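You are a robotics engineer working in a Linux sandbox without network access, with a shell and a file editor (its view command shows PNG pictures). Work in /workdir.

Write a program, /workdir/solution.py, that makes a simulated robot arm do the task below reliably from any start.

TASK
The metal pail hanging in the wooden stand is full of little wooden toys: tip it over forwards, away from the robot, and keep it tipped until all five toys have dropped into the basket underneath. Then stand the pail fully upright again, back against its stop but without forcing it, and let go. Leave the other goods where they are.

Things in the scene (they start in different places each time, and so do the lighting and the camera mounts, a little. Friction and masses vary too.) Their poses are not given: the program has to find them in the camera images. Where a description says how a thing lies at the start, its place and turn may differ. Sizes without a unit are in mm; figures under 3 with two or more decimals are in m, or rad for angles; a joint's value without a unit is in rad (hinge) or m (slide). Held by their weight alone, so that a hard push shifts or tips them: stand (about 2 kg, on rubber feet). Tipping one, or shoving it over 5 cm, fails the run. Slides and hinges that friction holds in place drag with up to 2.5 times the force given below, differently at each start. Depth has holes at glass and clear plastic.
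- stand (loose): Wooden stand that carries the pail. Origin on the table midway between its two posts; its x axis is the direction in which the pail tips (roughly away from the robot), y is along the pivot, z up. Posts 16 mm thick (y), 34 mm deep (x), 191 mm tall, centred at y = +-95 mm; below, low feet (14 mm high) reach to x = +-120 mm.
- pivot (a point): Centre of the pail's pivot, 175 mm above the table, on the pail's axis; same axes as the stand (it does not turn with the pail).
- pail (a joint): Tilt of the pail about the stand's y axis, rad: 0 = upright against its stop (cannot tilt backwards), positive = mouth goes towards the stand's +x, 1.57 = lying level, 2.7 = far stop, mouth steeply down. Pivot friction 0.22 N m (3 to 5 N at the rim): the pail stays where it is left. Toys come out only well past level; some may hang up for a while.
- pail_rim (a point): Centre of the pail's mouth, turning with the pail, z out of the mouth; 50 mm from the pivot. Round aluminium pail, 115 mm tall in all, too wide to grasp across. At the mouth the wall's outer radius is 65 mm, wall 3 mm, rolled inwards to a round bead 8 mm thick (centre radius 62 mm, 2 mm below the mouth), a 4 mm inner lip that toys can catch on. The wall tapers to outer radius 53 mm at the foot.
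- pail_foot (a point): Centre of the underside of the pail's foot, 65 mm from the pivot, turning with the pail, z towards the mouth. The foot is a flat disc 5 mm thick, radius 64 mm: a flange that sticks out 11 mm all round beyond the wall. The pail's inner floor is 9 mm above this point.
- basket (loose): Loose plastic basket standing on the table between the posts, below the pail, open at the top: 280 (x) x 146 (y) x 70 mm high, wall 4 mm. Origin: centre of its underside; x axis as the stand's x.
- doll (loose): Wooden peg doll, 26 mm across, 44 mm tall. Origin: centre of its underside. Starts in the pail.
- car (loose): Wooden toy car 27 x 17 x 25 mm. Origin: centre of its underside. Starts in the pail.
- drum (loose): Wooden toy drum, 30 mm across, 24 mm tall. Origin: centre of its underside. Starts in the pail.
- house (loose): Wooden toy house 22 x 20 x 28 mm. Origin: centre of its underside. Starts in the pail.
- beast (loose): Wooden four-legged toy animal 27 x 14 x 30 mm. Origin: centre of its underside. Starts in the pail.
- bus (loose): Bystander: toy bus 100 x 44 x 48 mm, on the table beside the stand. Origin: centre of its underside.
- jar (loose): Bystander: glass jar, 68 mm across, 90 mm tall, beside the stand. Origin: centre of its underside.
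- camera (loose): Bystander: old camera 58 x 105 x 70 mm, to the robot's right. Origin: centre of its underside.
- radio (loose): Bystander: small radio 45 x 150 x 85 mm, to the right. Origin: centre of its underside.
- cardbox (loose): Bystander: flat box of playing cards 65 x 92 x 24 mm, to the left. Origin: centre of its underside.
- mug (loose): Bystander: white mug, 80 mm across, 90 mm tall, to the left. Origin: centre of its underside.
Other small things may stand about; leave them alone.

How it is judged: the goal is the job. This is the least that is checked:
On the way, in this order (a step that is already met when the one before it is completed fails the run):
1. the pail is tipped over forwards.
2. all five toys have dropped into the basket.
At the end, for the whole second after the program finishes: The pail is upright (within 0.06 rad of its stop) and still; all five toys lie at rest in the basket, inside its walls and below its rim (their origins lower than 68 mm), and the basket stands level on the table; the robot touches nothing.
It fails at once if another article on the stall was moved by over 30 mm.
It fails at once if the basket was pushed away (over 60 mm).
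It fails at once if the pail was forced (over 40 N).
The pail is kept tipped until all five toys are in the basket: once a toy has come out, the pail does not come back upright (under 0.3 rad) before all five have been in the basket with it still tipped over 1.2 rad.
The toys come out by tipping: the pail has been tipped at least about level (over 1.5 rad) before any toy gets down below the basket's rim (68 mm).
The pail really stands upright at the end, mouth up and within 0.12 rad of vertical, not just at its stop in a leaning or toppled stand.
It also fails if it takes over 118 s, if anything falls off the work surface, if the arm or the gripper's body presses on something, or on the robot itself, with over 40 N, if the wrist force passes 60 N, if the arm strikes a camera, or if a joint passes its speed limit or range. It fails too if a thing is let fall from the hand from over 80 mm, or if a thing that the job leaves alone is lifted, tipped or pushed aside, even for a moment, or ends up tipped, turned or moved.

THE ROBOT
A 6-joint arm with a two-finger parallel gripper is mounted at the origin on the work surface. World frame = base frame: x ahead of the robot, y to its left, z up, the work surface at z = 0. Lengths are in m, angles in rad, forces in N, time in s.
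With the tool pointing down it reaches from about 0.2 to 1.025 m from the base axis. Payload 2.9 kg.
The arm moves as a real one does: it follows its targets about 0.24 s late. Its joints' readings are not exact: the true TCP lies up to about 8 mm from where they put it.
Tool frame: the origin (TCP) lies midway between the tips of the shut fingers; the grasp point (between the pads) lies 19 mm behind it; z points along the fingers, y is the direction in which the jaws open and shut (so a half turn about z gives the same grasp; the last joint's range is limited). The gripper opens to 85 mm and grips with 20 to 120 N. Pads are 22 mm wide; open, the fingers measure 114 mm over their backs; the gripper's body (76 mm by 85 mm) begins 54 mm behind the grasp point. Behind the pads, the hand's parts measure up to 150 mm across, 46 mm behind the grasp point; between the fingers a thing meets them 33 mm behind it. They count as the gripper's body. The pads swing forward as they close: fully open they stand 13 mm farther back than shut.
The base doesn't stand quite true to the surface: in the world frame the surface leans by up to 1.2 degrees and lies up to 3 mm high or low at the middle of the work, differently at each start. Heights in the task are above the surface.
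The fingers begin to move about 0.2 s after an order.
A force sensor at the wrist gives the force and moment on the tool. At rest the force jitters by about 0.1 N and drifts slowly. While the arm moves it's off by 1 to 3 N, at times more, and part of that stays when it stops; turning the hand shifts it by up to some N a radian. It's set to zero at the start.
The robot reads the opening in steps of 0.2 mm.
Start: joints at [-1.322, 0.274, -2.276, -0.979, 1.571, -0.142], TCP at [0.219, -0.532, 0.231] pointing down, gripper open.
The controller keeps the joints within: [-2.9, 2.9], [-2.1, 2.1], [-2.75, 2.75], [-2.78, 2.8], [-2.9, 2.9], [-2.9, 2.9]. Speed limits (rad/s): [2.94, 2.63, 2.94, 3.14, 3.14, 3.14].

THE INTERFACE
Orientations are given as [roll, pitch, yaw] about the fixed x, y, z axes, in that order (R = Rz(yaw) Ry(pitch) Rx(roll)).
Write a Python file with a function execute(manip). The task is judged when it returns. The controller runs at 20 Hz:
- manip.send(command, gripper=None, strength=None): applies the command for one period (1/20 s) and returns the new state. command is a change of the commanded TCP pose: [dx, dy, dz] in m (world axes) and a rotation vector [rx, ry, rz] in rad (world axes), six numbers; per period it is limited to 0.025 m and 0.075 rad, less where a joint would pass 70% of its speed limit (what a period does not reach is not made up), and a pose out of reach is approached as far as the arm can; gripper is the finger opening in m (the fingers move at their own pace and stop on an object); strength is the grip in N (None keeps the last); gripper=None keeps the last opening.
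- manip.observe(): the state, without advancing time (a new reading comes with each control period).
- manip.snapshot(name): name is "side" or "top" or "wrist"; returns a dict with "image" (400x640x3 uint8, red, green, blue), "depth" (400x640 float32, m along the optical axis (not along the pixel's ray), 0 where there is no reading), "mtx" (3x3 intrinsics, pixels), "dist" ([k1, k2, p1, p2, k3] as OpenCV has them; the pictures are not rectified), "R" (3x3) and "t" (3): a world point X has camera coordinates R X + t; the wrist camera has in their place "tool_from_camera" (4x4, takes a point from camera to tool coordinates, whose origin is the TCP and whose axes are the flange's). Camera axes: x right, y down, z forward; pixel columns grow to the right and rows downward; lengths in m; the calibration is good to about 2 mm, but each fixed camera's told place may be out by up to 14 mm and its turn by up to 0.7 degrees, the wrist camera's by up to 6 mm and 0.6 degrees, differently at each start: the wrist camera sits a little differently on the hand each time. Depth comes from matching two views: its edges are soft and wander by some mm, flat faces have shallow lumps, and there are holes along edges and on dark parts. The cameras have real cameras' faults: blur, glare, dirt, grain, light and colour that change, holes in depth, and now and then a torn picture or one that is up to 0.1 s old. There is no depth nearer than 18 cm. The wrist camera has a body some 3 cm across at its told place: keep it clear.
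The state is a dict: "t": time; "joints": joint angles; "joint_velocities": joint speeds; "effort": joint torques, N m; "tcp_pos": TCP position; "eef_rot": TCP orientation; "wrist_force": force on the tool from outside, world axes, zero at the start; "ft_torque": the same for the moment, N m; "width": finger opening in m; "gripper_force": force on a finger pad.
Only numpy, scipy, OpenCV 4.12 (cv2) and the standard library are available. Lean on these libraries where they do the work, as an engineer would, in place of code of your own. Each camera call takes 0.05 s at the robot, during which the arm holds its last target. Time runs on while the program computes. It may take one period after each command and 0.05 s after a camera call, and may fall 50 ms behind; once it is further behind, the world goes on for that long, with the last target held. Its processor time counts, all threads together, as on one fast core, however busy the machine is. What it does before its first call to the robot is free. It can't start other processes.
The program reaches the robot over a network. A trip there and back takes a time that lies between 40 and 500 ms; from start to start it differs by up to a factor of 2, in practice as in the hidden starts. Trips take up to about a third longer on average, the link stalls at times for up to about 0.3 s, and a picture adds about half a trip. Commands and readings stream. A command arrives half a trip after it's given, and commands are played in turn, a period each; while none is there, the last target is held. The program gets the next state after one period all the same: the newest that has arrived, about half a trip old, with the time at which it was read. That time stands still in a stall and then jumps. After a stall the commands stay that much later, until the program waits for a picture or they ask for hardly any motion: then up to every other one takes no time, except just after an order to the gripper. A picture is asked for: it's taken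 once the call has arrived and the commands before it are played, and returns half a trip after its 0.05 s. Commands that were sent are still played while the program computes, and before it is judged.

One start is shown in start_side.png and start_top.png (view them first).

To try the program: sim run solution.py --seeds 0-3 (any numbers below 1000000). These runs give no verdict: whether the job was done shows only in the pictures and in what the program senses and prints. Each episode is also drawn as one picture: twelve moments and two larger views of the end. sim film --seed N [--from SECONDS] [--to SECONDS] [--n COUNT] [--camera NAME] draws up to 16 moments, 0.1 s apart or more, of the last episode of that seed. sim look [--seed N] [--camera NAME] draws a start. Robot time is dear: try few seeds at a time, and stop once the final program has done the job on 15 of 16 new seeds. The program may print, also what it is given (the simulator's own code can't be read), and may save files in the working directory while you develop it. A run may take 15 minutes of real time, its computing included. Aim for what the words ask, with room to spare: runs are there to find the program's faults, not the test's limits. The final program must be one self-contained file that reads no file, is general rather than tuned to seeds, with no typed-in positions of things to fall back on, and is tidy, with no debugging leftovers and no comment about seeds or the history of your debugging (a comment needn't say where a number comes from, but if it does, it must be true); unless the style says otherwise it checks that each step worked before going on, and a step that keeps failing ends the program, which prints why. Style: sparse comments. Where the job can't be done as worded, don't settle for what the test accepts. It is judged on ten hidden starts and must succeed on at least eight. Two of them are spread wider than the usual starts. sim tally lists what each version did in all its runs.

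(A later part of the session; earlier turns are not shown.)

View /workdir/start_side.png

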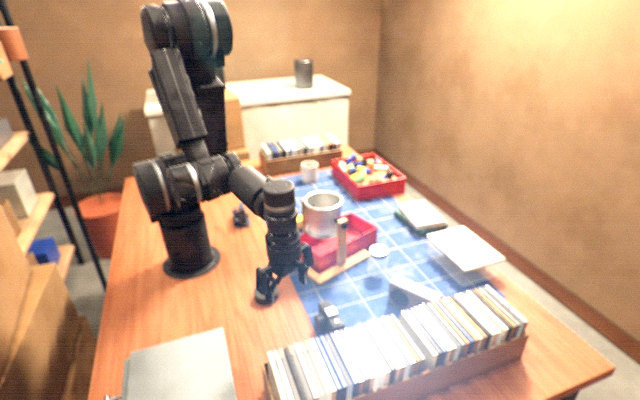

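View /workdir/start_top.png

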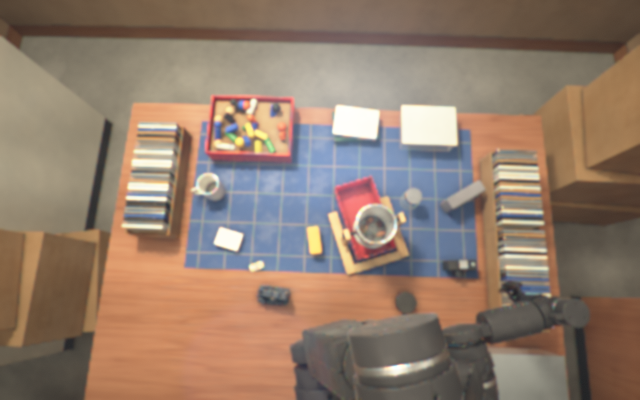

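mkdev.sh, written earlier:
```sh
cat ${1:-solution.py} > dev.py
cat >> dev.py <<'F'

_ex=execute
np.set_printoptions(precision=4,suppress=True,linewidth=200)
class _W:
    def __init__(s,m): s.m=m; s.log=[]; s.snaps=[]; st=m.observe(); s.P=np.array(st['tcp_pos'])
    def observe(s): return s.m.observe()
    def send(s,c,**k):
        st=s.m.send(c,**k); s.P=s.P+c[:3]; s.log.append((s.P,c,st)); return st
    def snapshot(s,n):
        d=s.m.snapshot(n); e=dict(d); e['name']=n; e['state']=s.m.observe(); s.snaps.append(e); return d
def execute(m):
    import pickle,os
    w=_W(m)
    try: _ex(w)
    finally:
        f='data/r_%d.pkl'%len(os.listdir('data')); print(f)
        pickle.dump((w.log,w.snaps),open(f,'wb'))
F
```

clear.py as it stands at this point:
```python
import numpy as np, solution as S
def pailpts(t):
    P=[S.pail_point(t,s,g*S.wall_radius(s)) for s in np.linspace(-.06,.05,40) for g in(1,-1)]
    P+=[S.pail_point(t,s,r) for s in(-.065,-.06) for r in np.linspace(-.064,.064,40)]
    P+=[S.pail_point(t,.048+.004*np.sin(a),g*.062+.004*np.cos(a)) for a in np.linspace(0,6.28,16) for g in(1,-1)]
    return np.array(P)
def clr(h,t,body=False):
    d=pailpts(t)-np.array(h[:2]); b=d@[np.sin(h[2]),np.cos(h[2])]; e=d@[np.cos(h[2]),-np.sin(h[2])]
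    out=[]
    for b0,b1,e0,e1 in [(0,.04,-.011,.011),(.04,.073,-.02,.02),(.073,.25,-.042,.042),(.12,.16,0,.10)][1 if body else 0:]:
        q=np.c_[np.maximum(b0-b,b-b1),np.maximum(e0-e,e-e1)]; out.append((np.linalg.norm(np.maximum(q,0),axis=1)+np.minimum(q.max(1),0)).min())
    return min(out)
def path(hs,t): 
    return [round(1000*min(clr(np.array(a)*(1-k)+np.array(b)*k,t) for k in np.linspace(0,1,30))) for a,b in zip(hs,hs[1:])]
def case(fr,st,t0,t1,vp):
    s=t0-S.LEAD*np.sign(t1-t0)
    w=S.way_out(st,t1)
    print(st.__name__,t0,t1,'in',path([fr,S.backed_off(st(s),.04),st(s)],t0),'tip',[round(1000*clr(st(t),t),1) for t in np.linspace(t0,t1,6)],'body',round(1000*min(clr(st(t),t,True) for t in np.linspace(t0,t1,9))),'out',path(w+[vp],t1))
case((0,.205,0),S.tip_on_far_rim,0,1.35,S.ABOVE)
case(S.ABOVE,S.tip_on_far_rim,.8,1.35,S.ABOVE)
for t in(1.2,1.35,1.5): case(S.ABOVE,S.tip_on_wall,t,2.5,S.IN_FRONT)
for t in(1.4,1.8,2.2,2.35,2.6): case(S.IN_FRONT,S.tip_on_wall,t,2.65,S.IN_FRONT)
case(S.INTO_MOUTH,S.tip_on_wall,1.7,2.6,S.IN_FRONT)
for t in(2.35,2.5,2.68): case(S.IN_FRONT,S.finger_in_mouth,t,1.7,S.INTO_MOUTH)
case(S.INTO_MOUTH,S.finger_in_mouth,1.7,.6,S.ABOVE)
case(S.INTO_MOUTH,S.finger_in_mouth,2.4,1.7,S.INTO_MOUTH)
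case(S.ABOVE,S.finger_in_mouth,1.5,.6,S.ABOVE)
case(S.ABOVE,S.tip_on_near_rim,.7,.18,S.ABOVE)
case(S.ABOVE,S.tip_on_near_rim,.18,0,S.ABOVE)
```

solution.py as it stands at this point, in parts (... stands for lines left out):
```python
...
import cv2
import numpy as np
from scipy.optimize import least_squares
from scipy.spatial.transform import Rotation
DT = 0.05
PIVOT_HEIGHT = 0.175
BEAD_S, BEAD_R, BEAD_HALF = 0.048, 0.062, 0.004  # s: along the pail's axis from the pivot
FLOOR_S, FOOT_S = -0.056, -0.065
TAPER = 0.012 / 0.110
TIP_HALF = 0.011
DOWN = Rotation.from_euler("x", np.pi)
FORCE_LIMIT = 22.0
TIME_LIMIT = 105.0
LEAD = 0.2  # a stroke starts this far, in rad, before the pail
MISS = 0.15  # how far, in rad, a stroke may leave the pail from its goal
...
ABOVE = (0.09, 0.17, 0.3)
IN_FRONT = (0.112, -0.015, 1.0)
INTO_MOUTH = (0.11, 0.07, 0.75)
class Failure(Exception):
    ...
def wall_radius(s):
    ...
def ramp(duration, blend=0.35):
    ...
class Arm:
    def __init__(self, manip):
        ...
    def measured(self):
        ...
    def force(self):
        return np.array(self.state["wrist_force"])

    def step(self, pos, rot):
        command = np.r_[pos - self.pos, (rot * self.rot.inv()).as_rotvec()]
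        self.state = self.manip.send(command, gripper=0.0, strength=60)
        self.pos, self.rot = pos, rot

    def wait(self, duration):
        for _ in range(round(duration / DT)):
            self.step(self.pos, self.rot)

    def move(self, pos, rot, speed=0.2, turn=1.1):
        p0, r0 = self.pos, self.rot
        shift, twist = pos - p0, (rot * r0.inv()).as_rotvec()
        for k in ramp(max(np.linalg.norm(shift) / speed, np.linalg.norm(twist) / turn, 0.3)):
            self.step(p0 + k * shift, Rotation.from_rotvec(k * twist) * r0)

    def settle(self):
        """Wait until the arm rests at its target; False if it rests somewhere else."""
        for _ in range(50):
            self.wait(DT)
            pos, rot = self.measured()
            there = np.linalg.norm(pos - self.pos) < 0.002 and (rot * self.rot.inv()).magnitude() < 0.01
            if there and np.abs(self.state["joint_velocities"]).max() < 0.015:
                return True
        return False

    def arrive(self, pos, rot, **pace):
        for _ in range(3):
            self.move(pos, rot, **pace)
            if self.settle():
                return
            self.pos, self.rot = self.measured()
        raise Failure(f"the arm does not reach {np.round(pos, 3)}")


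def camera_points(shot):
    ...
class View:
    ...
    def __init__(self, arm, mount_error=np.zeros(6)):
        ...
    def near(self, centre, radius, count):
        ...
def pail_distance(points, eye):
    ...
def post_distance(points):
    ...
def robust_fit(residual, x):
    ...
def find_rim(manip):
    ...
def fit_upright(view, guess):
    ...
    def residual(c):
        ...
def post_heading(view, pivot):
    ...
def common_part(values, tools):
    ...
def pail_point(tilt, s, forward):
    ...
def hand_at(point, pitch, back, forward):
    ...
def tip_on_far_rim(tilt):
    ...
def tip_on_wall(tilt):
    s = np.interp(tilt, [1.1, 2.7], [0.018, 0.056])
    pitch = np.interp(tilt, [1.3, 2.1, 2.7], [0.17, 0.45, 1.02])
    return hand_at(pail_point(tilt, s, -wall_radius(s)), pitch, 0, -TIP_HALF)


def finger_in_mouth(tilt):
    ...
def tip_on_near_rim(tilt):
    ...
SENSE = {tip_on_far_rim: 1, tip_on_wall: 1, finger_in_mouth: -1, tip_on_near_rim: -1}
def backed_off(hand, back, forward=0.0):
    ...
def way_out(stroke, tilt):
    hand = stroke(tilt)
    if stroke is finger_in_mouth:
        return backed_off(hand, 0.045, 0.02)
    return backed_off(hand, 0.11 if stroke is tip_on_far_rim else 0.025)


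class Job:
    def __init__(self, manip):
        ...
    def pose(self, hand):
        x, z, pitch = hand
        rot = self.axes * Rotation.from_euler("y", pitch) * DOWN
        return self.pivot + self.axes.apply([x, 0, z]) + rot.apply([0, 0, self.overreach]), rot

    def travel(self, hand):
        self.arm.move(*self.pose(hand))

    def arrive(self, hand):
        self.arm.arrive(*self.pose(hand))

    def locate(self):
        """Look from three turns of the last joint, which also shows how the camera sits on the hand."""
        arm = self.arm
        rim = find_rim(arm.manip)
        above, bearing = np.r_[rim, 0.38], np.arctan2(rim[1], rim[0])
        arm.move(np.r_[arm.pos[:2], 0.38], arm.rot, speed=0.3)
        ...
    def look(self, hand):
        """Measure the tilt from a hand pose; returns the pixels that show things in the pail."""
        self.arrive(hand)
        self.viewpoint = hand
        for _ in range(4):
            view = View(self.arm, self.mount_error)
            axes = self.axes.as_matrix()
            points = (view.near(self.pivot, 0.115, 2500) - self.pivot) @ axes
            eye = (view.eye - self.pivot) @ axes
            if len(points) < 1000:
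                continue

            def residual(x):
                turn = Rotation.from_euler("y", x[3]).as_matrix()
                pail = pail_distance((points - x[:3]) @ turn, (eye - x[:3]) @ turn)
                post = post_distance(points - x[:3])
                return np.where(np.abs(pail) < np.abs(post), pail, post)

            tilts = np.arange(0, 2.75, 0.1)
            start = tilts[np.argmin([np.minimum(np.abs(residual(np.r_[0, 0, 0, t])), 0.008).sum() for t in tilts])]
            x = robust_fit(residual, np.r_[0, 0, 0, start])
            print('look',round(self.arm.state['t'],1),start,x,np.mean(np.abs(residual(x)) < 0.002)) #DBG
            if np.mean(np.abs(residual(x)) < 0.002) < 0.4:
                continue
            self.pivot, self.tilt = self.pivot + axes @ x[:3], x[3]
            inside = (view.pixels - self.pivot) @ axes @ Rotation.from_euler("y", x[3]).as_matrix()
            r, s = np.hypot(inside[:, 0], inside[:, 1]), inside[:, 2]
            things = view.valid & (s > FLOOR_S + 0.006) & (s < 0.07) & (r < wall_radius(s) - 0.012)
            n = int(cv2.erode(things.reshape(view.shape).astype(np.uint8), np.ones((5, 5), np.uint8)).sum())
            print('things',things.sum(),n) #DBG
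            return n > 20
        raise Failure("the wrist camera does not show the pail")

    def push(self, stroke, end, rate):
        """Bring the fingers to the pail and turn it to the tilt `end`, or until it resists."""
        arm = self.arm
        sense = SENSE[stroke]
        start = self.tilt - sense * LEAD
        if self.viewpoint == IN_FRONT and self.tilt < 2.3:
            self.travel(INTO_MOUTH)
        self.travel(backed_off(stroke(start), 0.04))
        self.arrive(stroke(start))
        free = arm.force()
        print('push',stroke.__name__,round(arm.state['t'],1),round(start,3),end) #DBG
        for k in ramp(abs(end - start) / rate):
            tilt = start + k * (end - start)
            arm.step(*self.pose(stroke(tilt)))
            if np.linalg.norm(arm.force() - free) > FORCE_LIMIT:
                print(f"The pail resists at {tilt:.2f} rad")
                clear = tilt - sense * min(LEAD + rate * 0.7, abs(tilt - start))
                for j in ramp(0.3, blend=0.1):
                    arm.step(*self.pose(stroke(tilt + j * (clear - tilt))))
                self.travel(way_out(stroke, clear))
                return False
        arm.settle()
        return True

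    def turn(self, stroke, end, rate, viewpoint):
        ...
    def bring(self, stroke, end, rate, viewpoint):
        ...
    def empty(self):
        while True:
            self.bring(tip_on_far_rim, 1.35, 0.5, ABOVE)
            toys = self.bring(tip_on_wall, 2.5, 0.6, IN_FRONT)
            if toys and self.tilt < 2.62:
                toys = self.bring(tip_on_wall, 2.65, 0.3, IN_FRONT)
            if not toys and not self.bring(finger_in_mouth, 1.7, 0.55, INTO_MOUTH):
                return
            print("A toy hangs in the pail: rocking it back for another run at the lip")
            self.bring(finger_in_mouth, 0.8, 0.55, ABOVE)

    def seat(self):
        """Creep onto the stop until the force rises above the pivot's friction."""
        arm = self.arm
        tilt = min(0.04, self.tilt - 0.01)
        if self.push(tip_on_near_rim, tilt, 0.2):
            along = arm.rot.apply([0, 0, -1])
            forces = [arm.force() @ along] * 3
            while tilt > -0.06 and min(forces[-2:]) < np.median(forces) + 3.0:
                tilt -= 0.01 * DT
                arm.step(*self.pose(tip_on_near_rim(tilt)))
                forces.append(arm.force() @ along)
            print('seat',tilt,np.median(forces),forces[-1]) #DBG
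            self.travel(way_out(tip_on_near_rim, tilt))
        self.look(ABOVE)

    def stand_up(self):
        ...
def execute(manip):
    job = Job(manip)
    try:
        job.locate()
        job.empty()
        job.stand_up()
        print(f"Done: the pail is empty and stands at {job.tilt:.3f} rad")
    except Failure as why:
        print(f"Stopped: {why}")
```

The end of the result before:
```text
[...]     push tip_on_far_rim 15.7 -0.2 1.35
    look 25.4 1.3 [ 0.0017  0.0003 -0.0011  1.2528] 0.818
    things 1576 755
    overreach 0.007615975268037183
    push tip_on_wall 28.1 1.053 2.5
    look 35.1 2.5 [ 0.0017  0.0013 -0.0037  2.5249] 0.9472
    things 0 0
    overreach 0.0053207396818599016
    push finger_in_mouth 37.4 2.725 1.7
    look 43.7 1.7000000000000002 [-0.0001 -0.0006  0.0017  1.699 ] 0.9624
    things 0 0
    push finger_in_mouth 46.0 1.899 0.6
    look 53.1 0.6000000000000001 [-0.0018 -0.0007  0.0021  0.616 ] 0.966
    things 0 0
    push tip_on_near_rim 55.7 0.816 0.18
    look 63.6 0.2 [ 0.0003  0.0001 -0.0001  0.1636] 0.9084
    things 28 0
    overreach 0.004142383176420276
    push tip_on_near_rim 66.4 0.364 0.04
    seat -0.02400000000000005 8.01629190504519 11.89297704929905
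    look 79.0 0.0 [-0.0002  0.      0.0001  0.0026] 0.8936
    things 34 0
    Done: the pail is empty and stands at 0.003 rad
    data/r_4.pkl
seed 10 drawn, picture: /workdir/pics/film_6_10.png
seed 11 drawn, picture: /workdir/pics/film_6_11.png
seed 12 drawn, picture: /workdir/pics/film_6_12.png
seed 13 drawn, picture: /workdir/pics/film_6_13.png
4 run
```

```bash
cd /workdir; cat > m.py <<'E'
import pickle,sys,numpy as np,cv2
rows=[];pl=[]
for f in sys.argv[1:]:
    log,snaps=pickle.load(open(f,'rb'))
    rows.append(np.hstack([cv2.resize(snaps[i]['image'][...,::-1],(480,300)) for i in (5,6,-1)]))
    t=np.array([l[2]['t'] for l in log]); F=np.array([l[2]['wrist_force'] for l in log])
    W=1600; im=np.full((300,W,3),255,'u1'); X=lambda t_:(t_-12)/(t[-1]-12)*W
    for k in range(-15,30,5): cv2.line(im,(0,180-k*8),(W,180-k*8),(200,200,200)); cv2.putText(im,str(k),(0,180-k*8),0,.4,(0,0,0))
    for k in range(12,int(t[-1]),2): cv2.putText(im,str(k),(int(X(k)),295),0,.4,(0,0,0))
    for i,c in enumerate([(0,0,255),(0,160,0),(255,0,0)]): cv2.polylines(im,[np.c_[X(t),180-F[:,i]*8].astype('i4')],False,c)
    v=np.array([np.abs(l[2]['joint_velocities']).max() for l in log]); cv2.polylines(im,[np.c_[X(t),280-np.minimum(v,.3)*200].astype('i4')],False,(0,0,0))
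    pl.append(im)
cv2.imwrite('a.png',np.vstack(rows)); cv2.imwrite('b.png',np.vstack(pl))
E
python3 m.py data/r_5.pkl data/r_2.pkl data/r_3.pkl data/r_4.pkl
```

View /workdir/a.png

View /workdir/b.png

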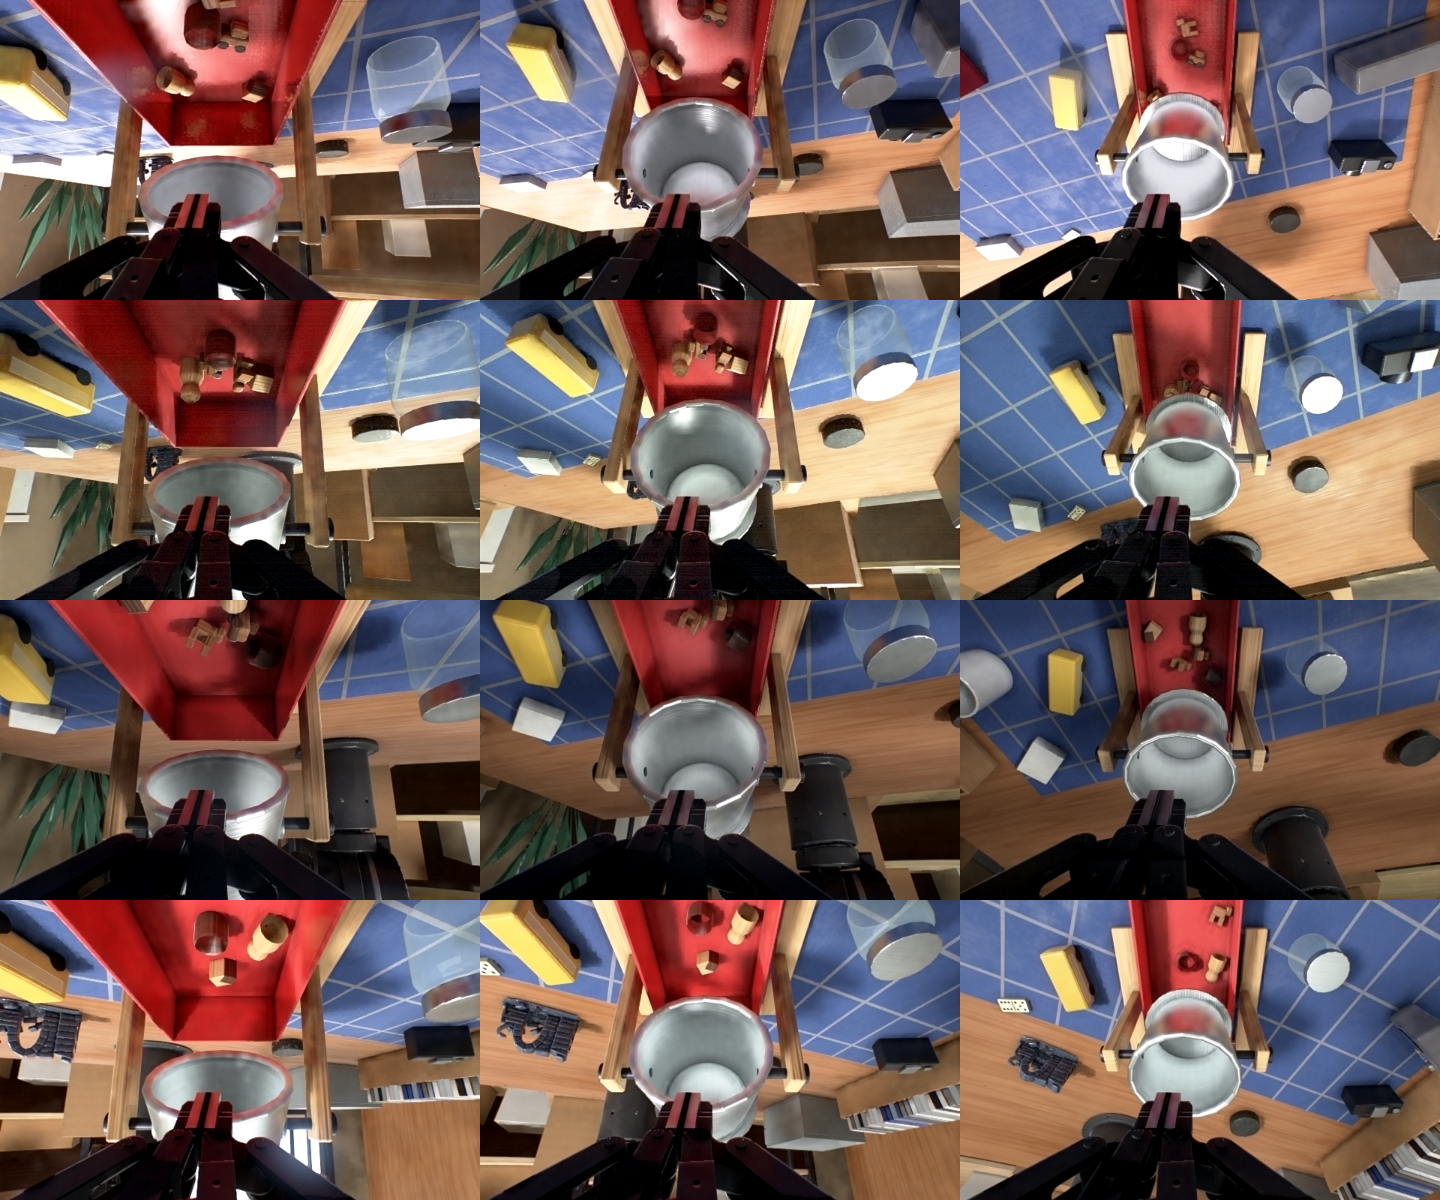

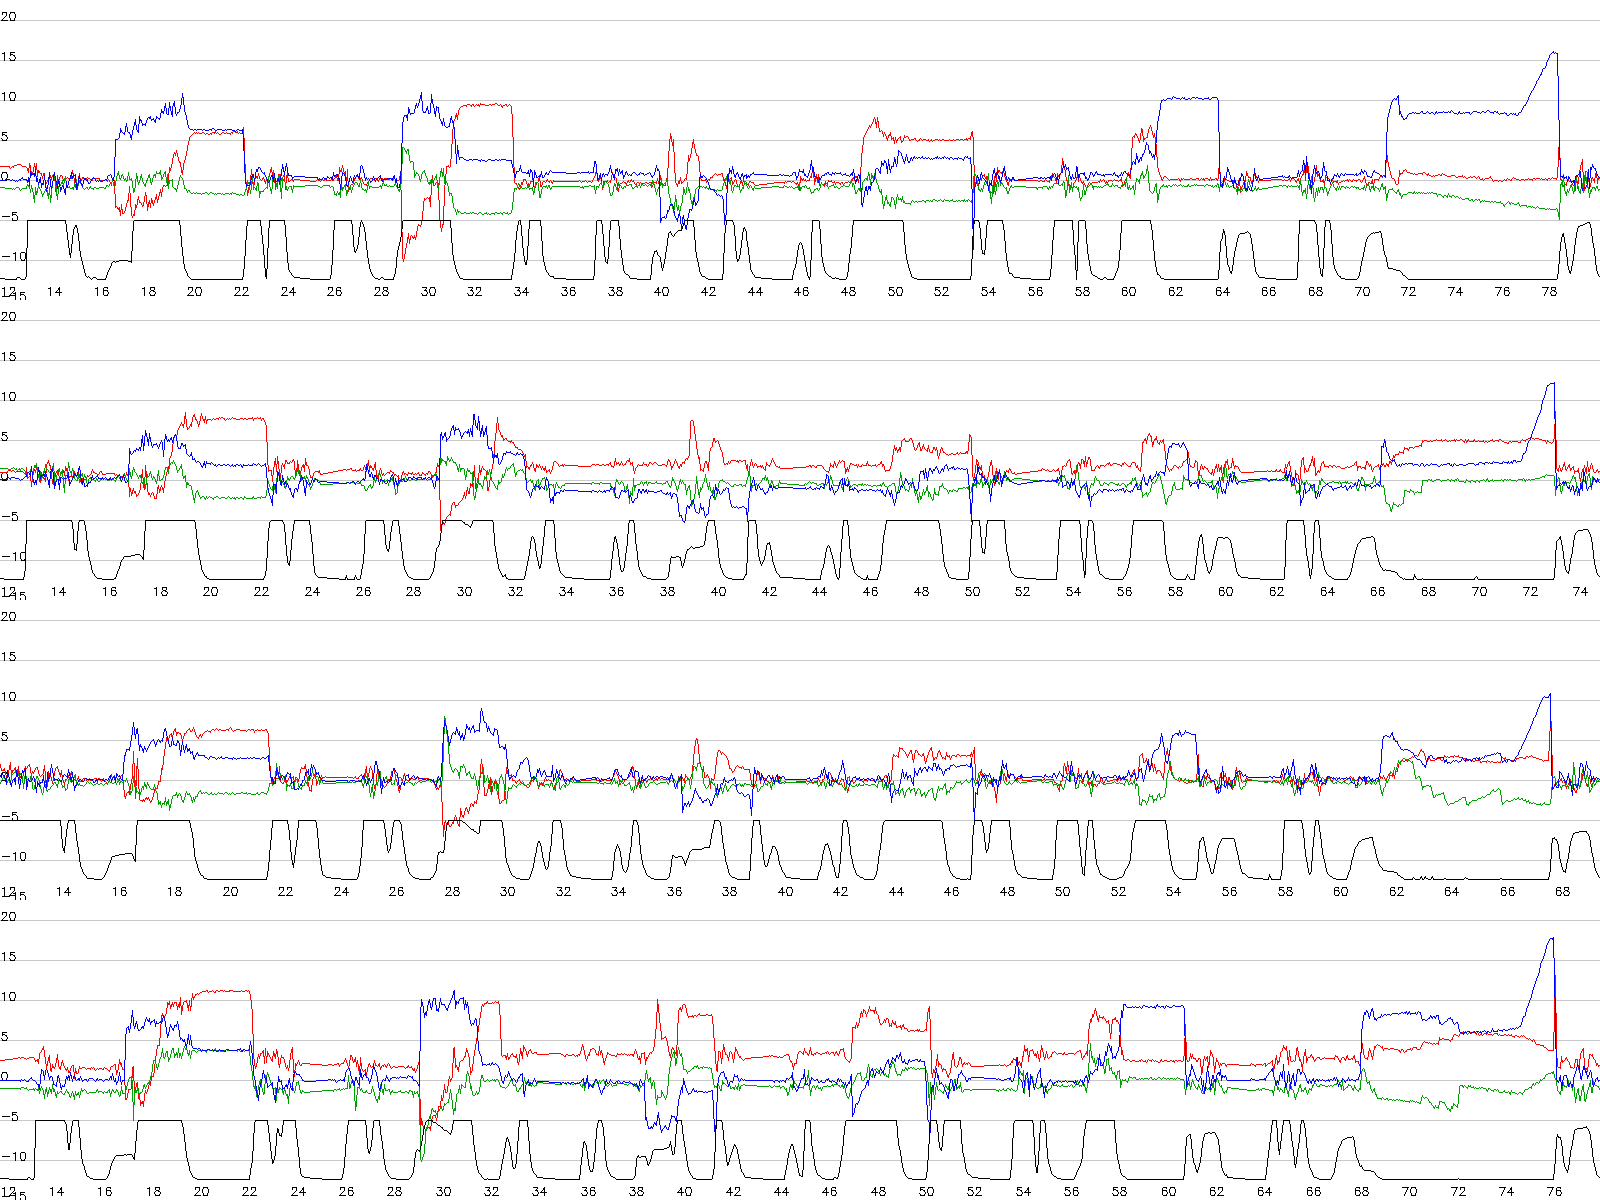

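```bash
cd /workdir; python3 - <<'E'
s=open('solution.py').read()
s=s.replace('''    def settle(self):
        """Wait until the arm rests at its target; False if it rests somewhere else."""
        for _ in range(50):
            self.wait(DT)
            pos, rot = self.measured()
            there = np.linalg.norm(pos - self.pos) < 0.002 and (rot * self.rot.inv()).magnitude() < 0.01
            if there and np.abs(self.state["joint_velocities"]).max() < 0.015:
                return True
        return False

    def arrive(self, pos, rot, **pace):
        for _ in range(3):
            self.move(pos, rot, **pace)
            if self.settle():
''','''    def settle(self, joint_speed=0.02):
        """Wait until the arm is at its target and this slow; False if it rests somewhere else."""
        for _ in range(50):
            self.step(self.pos, self.rot)
            pos, rot = self.measured()
            there = np.linalg.norm(pos - self.pos) < 0.003 and (rot * self.rot.inv()).magnitude() < 0.03
            if there and np.abs(self.state["joint_velocities"]).max() < joint_speed:
                return True
        return False

    def arrive(self, pos, rot, joint_speed=0.02, **pace):
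        for _ in range(3):
            self.move(pos, rot, **pace)
            if self.settle(joint_speed):
''')
s=s.replace('''    def wait(self, duration):
        for _ in range(round(duration / DT)):
            self.step(self.pos, self.rot)

''','')
s=s.replace('''
    def arrive(self, hand):
        self.arm.arrive(*self.pose(hand))
''','')
s=s.replace("self.arrive(hand)","self.arm.arrive(*self.pose(hand))").replace("self.arrive(stroke(start))","arm.arrive(*self.pose(stroke(start)), joint_speed=0.1)")
s=s.replace("backed_off(hand, 0.045, 0.02)","backed_off(hand, 0.035, 0.03)")
s=s.replace("            forces = [arm.force() @ along] * 3\n","            forces = [arm.force() @ along] * 3\n")
s=s.replace("        arm.settle()\n        return True","        arm.settle(0.01)\n        return True")
open('solution.py','w').write(s)
open('slow.py','w').write(s.replace("toys = self.bring(tip_on_wall, 2.5, 0.6, IN_FRONT)","toys = self.bring(tip_on_wall, 2.4, 0.1 if self.arm.state['t']<40 else 0.6, IN_FRONT)"))
E
sed -i 's/w=S.way_out(st,t1)/w=[S.way_out(st,t1)]/' clear.py; python3 clear.py | sed 's/tip \[.*\] body/body/' | grep mouth; sh mkdev.sh slow.py; sim run dev.py --seeds 20-22 | grep -v -e 'upright \[' -e posts
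```

```text
finger_in_mouth 2.35 1.7 in [15, 8] body 15 out [36]
finger_in_mouth 2.5 1.7 in [13, 4] body 13 out [36]
finger_in_mouth 2.68 1.7 in [10, 2] body 10 out [36]
finger_in_mouth 1.7 0.6 in [27, 16] body 14 out [32]
finger_in_mouth 2.4 1.7 in [12, 6] body 14 out [36]
finger_in_mouth 1.5 0.6 in [28, 16] body 14 out [32]
seed 20: ran (96.87 s, 0.88 s of it while the program computed)
  peaks (forces smoothed over 0.04 s; joint_speed as a share of its limit): {'wrist_N': 17.72, 'joint_speed': 0.4}
  printed:
    located [ 0.4869 -0.0047  0.184 ] [-0.0259  0.0179  0.9995] 0.025342664867901234 [-0.0009 -0.0003 -0.     -0.0036  0.0046  0.    ] [array([0.0001, 0.0001, 0.0001]), array([ 0.    , -0.0002,  0.0001]), array([-0.0001,  0.0001, -0.0002])]
    push tip_on_far_rim 15.5 -0.2 1.35
    look 25.1 1.3 [ 0.0008  0.0001 -0.001   1.2664] 0.8496
    things 1492 464
    overreach 0.0061524794873760655
    push tip_on_wall 27.7 1.066 2.4
    look 45.4 2.4000000000000004 [ 0.0006  0.0006 -0.003   2.4073] 0.8244
    things 2040 951
    overreach 0.00398563101585225
    push tip_on_wall 47.7 2.207 2.65
    look 54.9 2.7 [-0.0004  0.0001  0.      2.6572] 0.956
    things 0 0
    overreach 0.003331166546625994
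    push finger_in_mouth 57.0 2.857 1.7
    look 63.4 1.7000000000000002 [ 0.0006 -0.0002  0.0024  1.6937] 0.9568
    things 0 0
    push finger_in_mouth 65.4 1.894 0.6
    look 72.5 0.6000000000000001 [-0.001  -0.0004  0.0006  0.6098] 0.9748
    things 0 0
    push tip_on_near_rim 74.9 0.81 0.18
    look 81.2 0.2 [ 0.0002 -0.0001 -0.0001  0.1759] 0.8948
    things 33 0
    overreach 0.00307206916601598
    push tip_on_near_rim 83.7 0.376 0.04
    seat -0.01300000000000004 7.564445463925036 11.187206673064537
    look 95.1 0.0 [-0.0001  0.0001  0.0001  0.0019] 0.8916
    things 28 0
    Done: the pail is empty and stands at 0.002 rad
    data/r_7.pkl
seed 21: ran (95.24 s, 0.86 s of it while the program computed)
  peaks (forces smoothed over 0.04 s; joint_speed as a share of its limit): {'wrist_N': 14.08, 'joint_speed': 0.41}
  printed:
    located [ 0.5809 -0.021   0.183 ] [0.0049 0.0141 0.9999] 0.35631020015854287 [-0.001   0.001  -0.      0.0058 -0.0028  0.    ] [array([-0.0001,  0.0001,  0.0001]), array([ 0.0002, -0.    ,  0.0001]), array([-0.0001, -0.0001, -0.0002])]
    push tip_on_far_rim 15.2 -0.2 1.35
    look 24.8 1.3 [ 0.0009  0.     -0.0008  1.2867] 0.8512
    things 1176 477
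    overreach 0.004760967883362875
    push tip_on_wall 27.2 1.087 2.4
    look 44.7 2.4000000000000004 [ 0.0002  0.0013 -0.0024  2.4126] 0.8124
    things 2372 1449
    overreach 0.0025881833091590143
    push tip_on_wall 46.8 2.213 2.65
    look 54.1 2.6 [-0.0004  0.0001 -0.0001  2.6421] 0.956
    things 0 0
    overreach 0.002650677701519999
    push finger_in_mouth 56.1 2.842 1.7
    look 62.6 1.7000000000000002 [ 0.0005 -0.0005  0.0011  1.7017] 0.9708
    things 0 0
    push finger_in_mouth 64.6 1.902 0.6
    look 71.6 0.6000000000000001 [-0.0005 -0.0007  0.0013  0.6125] 0.9704
    things 0 0
    push tip_on_near_rim 74.0 0.813 0.18
    look 80.2 0.2 [ 0.0001 -0.     -0.0001  0.1687] 0.8996
    things 21 0
    overreach 0.0018104951779745967
    push tip_on_near_rim 82.6 0.369 0.04
    seat -0.008000000000000035 5.12300905954451 8.396836582022111
    look 93.6 0.0 [ 0.      0.0001  0.0001 -0.0003] 0.8928
    things 28 0
    Done: the pail is empty and stands at -0.000 rad
    data/r_6.pkl
seed 22: ran (110.79 s, 1.21 s of it while the program computed)
  peaks (forces smoothed over 0.04 s; joint_speed as a share of its limit): {'wrist_N': 9.23, 'joint_speed': 0.44}
  printed:
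    located [ 0.5631 -0.1047  0.1785] [-0.0041  0.013   0.9999] 0.15205318300532686 [ 0.0034 -0.0003 -0.      0.0011 -0.006   0.    ] [array([0.0001, 0.0001, 0.0001]), array([ 0.    , -0.0001,  0.0001]), array([-0.0001,  0.0001, -0.0002])]
    push tip_on_far_rim 13.7 -0.2 1.35
    look 22.8 1.3 [ 0.     -0.0003 -0.0007  1.3132] 0.8276
    things 1430 649
    overreach 0.002328321712735628
    push tip_on_wall 25.1 1.113 2.4
    look 41.8 2.5 [-0.0013  0.0012 -0.0013  2.4221] 0.8748
    things 1410 681
    overreach -0.00045019500846958747
    push tip_on_wall 43.8 2.222 2.65
    look 48.8 2.7 [-0.0004  0.0002 -0.0011  2.661 ] 0.8676
    things 1096 518
    overreach -0.001907142889169935
    A toy hangs in the pail: rocking it back for another run at the lip
    push finger_in_mouth 50.7 2.861 0.8
    look 58.6 0.8 [ 0.0018 -0.0012  0.0022  0.7816] 0.9316
    things 477 232
    push tip_on_far_rim 60.8 0.582 1.35
    look 66.9 1.3 [-0.     -0.0001  0.0002  1.3387] 0.8652
    things 741 334
    overreach -0.0008858927749718329
    push tip_on_wall 69.2 1.139 2.4
    look 75.4 2.4000000000000004 [-0.0013  0.001  -0.0014  2.3706] 0.872
    things 1372 715
    overreach -0.0014957106871786965
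    push tip_on_wall 77.5 2.171 2.65
    look 82.7 2.7 [-0.0005  0.0002 -0.0007  2.6391] 0.8824
    things 1098 574
    overreach -0.001711354410289313
    A toy hangs in the pail: rocking it back for another run at the lip
    push finger_in_mouth 84.6 2.839 0.8
    look 92.5 0.8 [ 0.0017 -0.0012  0.002   0.7807] 0.9276
    things 461 259
    push tip_on_far_rim 94.7 0.581 1.35
    look 100.7 1.3 [ 0.     -0.     -0.      1.3378] 0.8784
    things 737 373
    overreach -0.000764854156190051
    push tip_on_wall 103.0 1.138 2.4
    look 109.1 2.4000000000000004 [-0.0013  0.001  -0.0013  2.3733] 0.8532
    things 1316 638
    overreach -0.0013471172954608339
    Stopped: out of time
    data/r_8.pkl
seed 20 drawn, picture: /workdir/pics/film_9_20.png
seed 21 drawn, picture: /workdir/pics/film_9_21.png
seed 22 drawn, picture: /workdir/pics/film_9_22.png
3 run
```

```bash
cd /workdir; python3 - <<'E'
import pickle,numpy as np,cv2
log,sn=pickle.load(open('data/r_8.pkl','rb'))
im=[cv2.resize(s['image'][60:330,140:460,::-1],None,fx=1.25,fy=1.25,interpolation=cv2.INTER_CUBIC) for s in sn[4:14]]
for f in(6,7): im.append(cv2.resize(pickle.load(open('data/r_%d.pkl'%f,'rb'))[1][5]['image'][60:330,140:460,::-1],None,fx=1.25,fy=1.25))
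cv2.imwrite('a.png',np.vstack([np.hstack(im[i:i+4]) for i in(0,4,8)]))
log,sn=pickle.load(open('data/r_7.pkl','rb'))
for P,c,st in log[::3]:
    if 18.5<st['t']<25.5: print(round(st['t'],2),((st['tcp_pos']-P)*1000).round(1),st['wrist_force'].round(1),st['joint_velocities'].round(3),np.abs(c).max().round(4))
E
```

View /workdir/a.png

```text
18.59 [13.6  0.3 29.6] [3.1 0.8 7.7] [ 0.011  0.104  0.21   0.381 -0.034  0.028] 0.0141
18.74 [15.6  0.4 28.2] [ 5.9 -0.2  6.9] [ 0.011  0.109  0.208  0.373 -0.031  0.029] 0.0101
18.89 [15.1  0.2 23.9] [ 6.2 -0.3  6.5] [ 0.008  0.111  0.201  0.373 -0.034  0.028] 0.0015
19.03 [13.1  0.  18.5] [ 7.1 -0.6  7. ] [ 0.006  0.114  0.199  0.369 -0.034  0.028] 0.0
19.19 [10.5 -0.2 12.6] [ 8.9 -1.   5.8] [ 0.007  0.116  0.197  0.358 -0.034  0.029] 0.0
19.33 [ 7.9 -0.4  7.7] [ 7.5 -0.9  6.4] [ 0.004  0.11   0.177  0.319 -0.025  0.026] 0.0
19.49 [ 5.9 -0.5  3.6] [7.4 0.1 5.1] [ 0.004  0.065  0.099  0.175 -0.016  0.014] 0.0
19.63 [ 4.7 -0.5  1.9] [ 7.2 -0.7  5.4] [ 0.     0.018  0.03   0.07  -0.008  0.005] 0.0
19.79 [ 4.1 -0.6  1.5] [ 8.4 -0.8  4.7] [-0.     0.001  0.009  0.016 -0.     0.   ] 0.0
19.94 [ 4.  -0.6  1.5] [ 8.6 -0.6  4.5] [-0.001  0.001  0.004  0.004 -0.001  0.001] 0.0
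20.09 [ 3.8 -0.6  1.4] [ 6.7 -0.8  5.6] [ 0.001  0.    -0.001 -0.001 -0.001  0.001] 0.0
20.24 [ 3.8 -0.6  1.4] [ 6.8 -0.5  5.7] [-0.001  0.001 -0.    -0.001 -0.001  0.001] 0.0
20.39 [ 3.8 -0.6  1.4] [ 6.8 -0.7  5.5] [-0.    -0.002  0.001  0.001 -0.     0.001] 0.0
20.54 [ 3.8 -0.6  1.4] [ 6.5 -0.7  5.7] [ 0.    -0.    -0.001  0.    -0.001  0.002] 0.0
20.68 [ 3.8 -0.6  1.4] [ 6.6 -0.7  5.5] [-0.001 -0.001  0.    -0.001 -0.     0.001] 0.0
20.84 [ 3.8 -0.6  1.4] [ 6.5 -0.6  5.7] [ 0.001 -0.    -0.001 -0.001 -0.    -0.001] 0.0
20.99 [ 3.8 -0.6  1.4] [ 6.6 -0.7  5.6] [ 0.     0.001 -0.     0.     0.001 -0.   ] 0.0
21.14 [ 3.8 -0.6  1.4] [ 6.6 -0.8  5.8] [ 0.003  0.001 -0.001  0.001  0.001  0.001] 0.0
21.29 [ 3.8 -0.6  1.4] [ 6.7 -0.7  5.7] [-0.     0.     0.001  0.002 -0.001  0.   ] 0.0
21.44 [ 3.8 -0.6  1.4] [ 6.7 -0.6  5.8] [ 0.     0.    -0.     0.001  0.     0.002] 0.0
21.59 [ 1.8 -0.7 -1.8] [ 6.7 -0.8  5.6] [-0.001  0.    -0.002 -0.001  0.001  0.   ] 0.0022
21.74 [ -8.5  -1.3 -18.1] [ 6.8 -0.7  5.6] [-0.001  0.    -0.    -0.001  0.002 -0.001] 0.0069
21.89 [-23.2  -2.  -41.2] [ 6.7 -0.9  5.7] [ 0.003  0.    -0.001  0.     0.001 -0.001] 0.0077
22.04 [-37.9  -2.8 -64.4] [ 6.6 -0.8  5.6] [-0.001 -0.    -0.     0.002  0.001 -0.001] 0.0077
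22.19 [-50.9  -3.5 -84.3] [ 6.  -1.1  4.6] [-0.     0.001  0.031  0.069  0.001 -0.001] 0.0055
22.34 [-55.2  -3.3 -88.4] [-0.5 -2.2  0.8] [ 0.014 -0.     0.204  0.3    0.001  0.039] 0.0008
22.49 [-45.3  -2.9 -77.2] [ 0.  -2.2  1.4] [ 0.022 -0.039  0.386  0.424  0.     0.017] 0.0023
22.64 [-26.5  -2.9 -69.4] [-0.1 -1.   0.9] [ 0.021 -0.046  0.452  0.483  0.001  0.018] 0.0149
22.79 [ -3.6  -2.9 -72.6] [ 0.6 -3.   2. ] [ 0.02  -0.016  0.445  0.442  0.001  0.016] 0.0208
22.93 [ 16.1  -3.  -82.7] [-0.2 -1.3  1.2] [ 0.012 -0.003  0.275  0.269  0.     0.008] 0.0208
23.09 [  28.1   -2.3 -100.2] [ 0.  -2.3  0.4] [ 0.003 -0.049  0.046  0.086  0.025 -0.001] 0.0208
23.23 [  35.9   -2.1 -115.3] [-0.1 -2.4  0.7] [-0.002 -0.168 -0.013 -0.001  0.021  0.001] 0.0149
23.39 [  34.7   -0.9 -104.8] [-1.7 -1.4  0.8] [ 0.    -0.398 -0.293 -0.194  0.025  0.   ] 0.0023
23.54 [ 26.4   1.1 -81.4] [-1.7 -2.1  1.5] [ 0.001 -0.471 -0.299 -0.224  0.034 -0.056] 0.0
23.69 [ 18.6   2.5 -54.7] [-2.8 -1.8  1. ] [-0.019 -0.479 -0.282 -0.215  0.04  -0.048] 0.0
23.84 [ 10.3   2.8 -28.5] [-1.1 -3.5  2.1] [-0.023 -0.437 -0.234 -0.177  0.039 -0.045] 0.0
23.99 [ 3.8  3.  -8. ] [-1.9 -2.7  0.1] [-0.02  -0.25  -0.126 -0.109  0.028 -0.061] 0.0
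24.14 [ 1.3  1.7 -0.7] [-1.6 -2.4  1.1] [-0.027 -0.044 -0.046 -0.041  0.009 -0.025] 0.0
24.28 [ 0.6  0.4 -1. ] [-0.9 -2.3  0.7] [-0.014 -0.003 -0.016 -0.014  0.004 -0.012] 0.0
25.33 [ 3.2 -0.2  2.6] [-1.6 -2.   0.5] [ 0.     0.     0.001 -0.    -0.001  0.001] 0.0026
25.48 [19.2  0.4 14.1] [-1.6 -2.   0.5] [ 0.    -0.001  0.001  0.001 -0.     0.001] 0.0083
```

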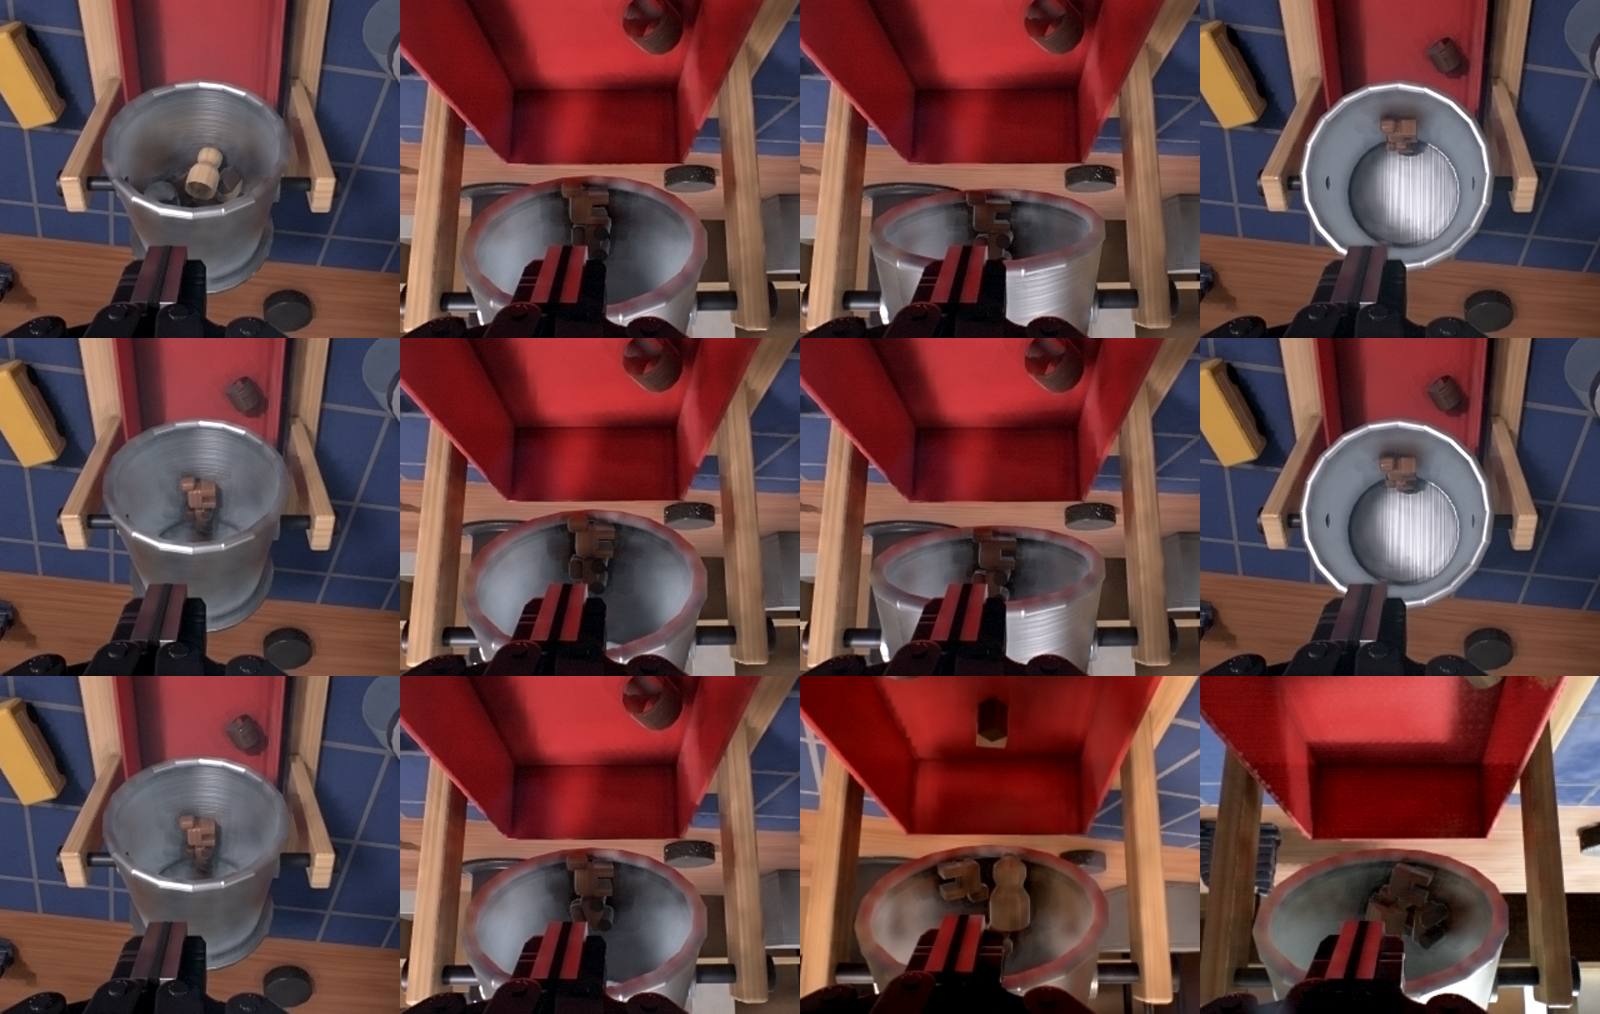

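```bash
cd /workdir; python3 - <<'E'
s=open('solution.py').read()
a=s.index('def ramp(');b=s.index('class Arm')
s=s[:a]+'''def ramp(duration, ease_in=0.35, ease_out=0.35):
    """Progress from 0 to 1, one value a period, never faster than 1 / duration."""
    n = int(np.ceil(max(duration + (ease_in + ease_out) / 2, ease_in + ease_out) / DT))
    t = (np.arange(n) + 0.5) * DT
    speed = np.sin(np.minimum(np.minimum(t / ease_in, t[::-1] / ease_out), 1) * np.pi / 2) ** 2
    return np.cumsum(speed) / speed.sum()


'''+s[b:]
s=s.replace("ramp(0.3, blend=0.1)","ramp(0.3, 0.1, 0.1)")
s=s.replace("pitch = np.interp(tilt, [1.3, 2.1, 2.7], [0.17, 0.45, 1.02])","pitch = np.interp(tilt, [1.1, 2.7], [0.35, 0.95])")
s=s.replace("for k in ramp(abs(end - start) / rate):","for k in ramp(abs(end - start) / rate, *((0.9, 0.2) if rate > 1 else ())):")
s=s.replace("def settle(self, joint_speed=0.02):","def settle(self, joint_speed=0.02, slack=0.003):").replace("< 0.003 and (rot * self.rot.inv()).magnitude() < 0.03","< slack and (rot * self.rot.inv()).magnitude() < 10 * slack")
s=s.replace("arm.settle(0.01)","arm.settle(0.01, slack=0.008)")
s=s.replace('''            toys = self.bring(tip_on_wall, 2.5, 0.6, IN_FRONT)
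            if toys and self.tilt < 2.62:
                toys = self.bring(tip_on_wall, 2.65, 0.3, IN_FRONT)
''','''            toys = self.bring(tip_on_wall, 2.63, 2.5, IN_FRONT)
''')
open('solution.py','w').write(s)
open('slow.py','w').write(s.replace("toys = self.bring(tip_on_wall, 2.63, 2.5, IN_FRONT)","toys = self.bring(tip_on_wall, *((2.4, 0.1) if self.arm.state['t']<40 else (2.63,2.5)), IN_FRONT)").replace("        job.stand_up()\n",""))
E
cat > spd.py <<'E'
import numpy as np, solution as S, kin
from scipy.optimize import least_squares
from scipy.spatial.transform import Rotation as Ro
p=[0.3215,0.458,0.3667,0.0815,0.2407,0.2269,0,0,0,0]
def ik(pos,rot,q):
    def r(q):
        P,R=kin.fk(q,p); return np.r_[P-pos,(R*rot.inv()).as_rotvec()*.3]
    o=least_squares(r,q); return o.x,o.cost
for x,y,yaw in [(.39,0,0),(.40,.15,-.55),(.40,-.15,.55),(.5,0,0),(.6,-.17,-.3),(.63,-.19,-.3),(.62,.15,-.5)]:
    j=S.Job.__new__(S.Job); j.pivot=np.array([x,y,.175]); j.axes=Ro.from_euler('z',yaw); j.overreach=0
    q=np.array([-.2,0,-2,0,1.57,0]);Q=[]
    for k in S.ramp(1.5/2.5,.9,.2): q,c=ik(*j.pose(S.tip_on_wall(1.13+1.5*k)),q); Q.append(q)
    ql,c=ik(*j.pose(S.IN_FRONT),q)
    print(x,y,yaw,(np.abs(np.diff(Q,axis=0)).max(0)*20/[2.94,2.63,2.94,3.14,3.14,3.14]).round(2),q.round(2),ql.round(2),round(c,8))
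E
python3 spd.py; python3 clear.py | grep wall | sed 's/np.float64//g'
```

```text
0.39 0 0 [0.03 0.41 0.35 0.28 0.02 0.05] [-0.13  0.48 -1.77  0.24  1.47 -0.08] [-0.12  0.6  -1.59  0.37  1.47 -0.06] 0.0
0.4 0.15 -0.55 [0.11 0.37 0.29 0.28 0.06 0.16] [-0.11  0.43 -1.89  0.13  1.92  0.28] [-0.14  0.54 -1.73  0.26  1.92  0.23] 0.0
0.4 -0.15 0.55 [0.16 0.35 0.28 0.3  0.11 0.24] [-0.16  0.43 -1.94 -0.01  1.03 -0.47] [-0.11  0.53 -1.78  0.15  1.03 -0.4 ] 0.0
0.5 0 0 [0.02 0.39 0.42 0.36 0.02 0.03] [-0.11  0.68 -1.4   0.41  1.48 -0.07] [-0.1   0.82 -1.18  0.58  1.49 -0.06] 0.0
0.6 -0.17 -0.3 [0.01 0.44 0.57 0.47 0.01 0.02] [-0.38  0.96 -0.84  0.69  1.51 -0.05] [-0.37  1.19 -0.39  0.99  1.51 -0.04] 0.0
0.63 -0.19 -0.3 [0.01 0.48 0.66 0.52 0.01 0.02] [-0.38  1.07 -0.61  0.81  1.5  -0.05] [-0.38  1.37 -0.    1.17  1.5  -0.05] 8.199e-05
0.62 0.15 -0.5 [0.07 0.37 0.45 0.42 0.07 0.13] [-0.07  0.86 -1.08  0.51  1.91  0.27] [-0.09  1.01 -0.8   0.72  1.92  0.23] 0.0
tip_on_wall 1.2 2.5 in [31, 4] tip [(0.9), (0.7), (0.3), (0.1), (0.2), (-1.0)] body 20 out [19]
tip_on_wall 1.35 2.5 in [35, 4] tip [(0.5), (0.7), (0.8), (0.5), (-0.2), (-1.0)] body 23 out [19]
tip_on_wall 1.5 2.5 in [38, 5] tip [(0.0), (0.7), (0.5), (0.1), (-0.6), (-1.0)] body 27 out [19]
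tip_on_wall 1.4 2.65 in [-6, 4] tip [(0.3), (0.4), (0.5), (0.4), (-1.0), (-1.5)] body 24 out [23]
tip_on_wall 1.8 2.65 in [4, 6] tip [(0.7), (0.1), (0.3), (-0.5), (-1.0), (-1.5)] body 32 out [23]
tip_on_wall 2.2 2.65 in [15, 8] tip [(0.2), (-0.6), (-1.1), (-1.0), (-1.1), (-1.5)] body 38 out [23]
tip_on_wall 2.35 2.65 in [19, 9] tip [(-0.6), (-1.0), (-1.0), (-1.0), (-1.2), (-1.5)] body 38 out [23]
tip_on_wall 2.6 2.65 in [24, 8] tip [(-1.3), (-1.3), (-1.4), (-1.4), (-1.5), (-1.5)] body 38 out [23]
tip_on_wall 1.7 2.6 in [30, 6] tip [(0.7), (0.3), (0.7), (0.2), (-1.0), (-1.3)] body 31 out [22]
```

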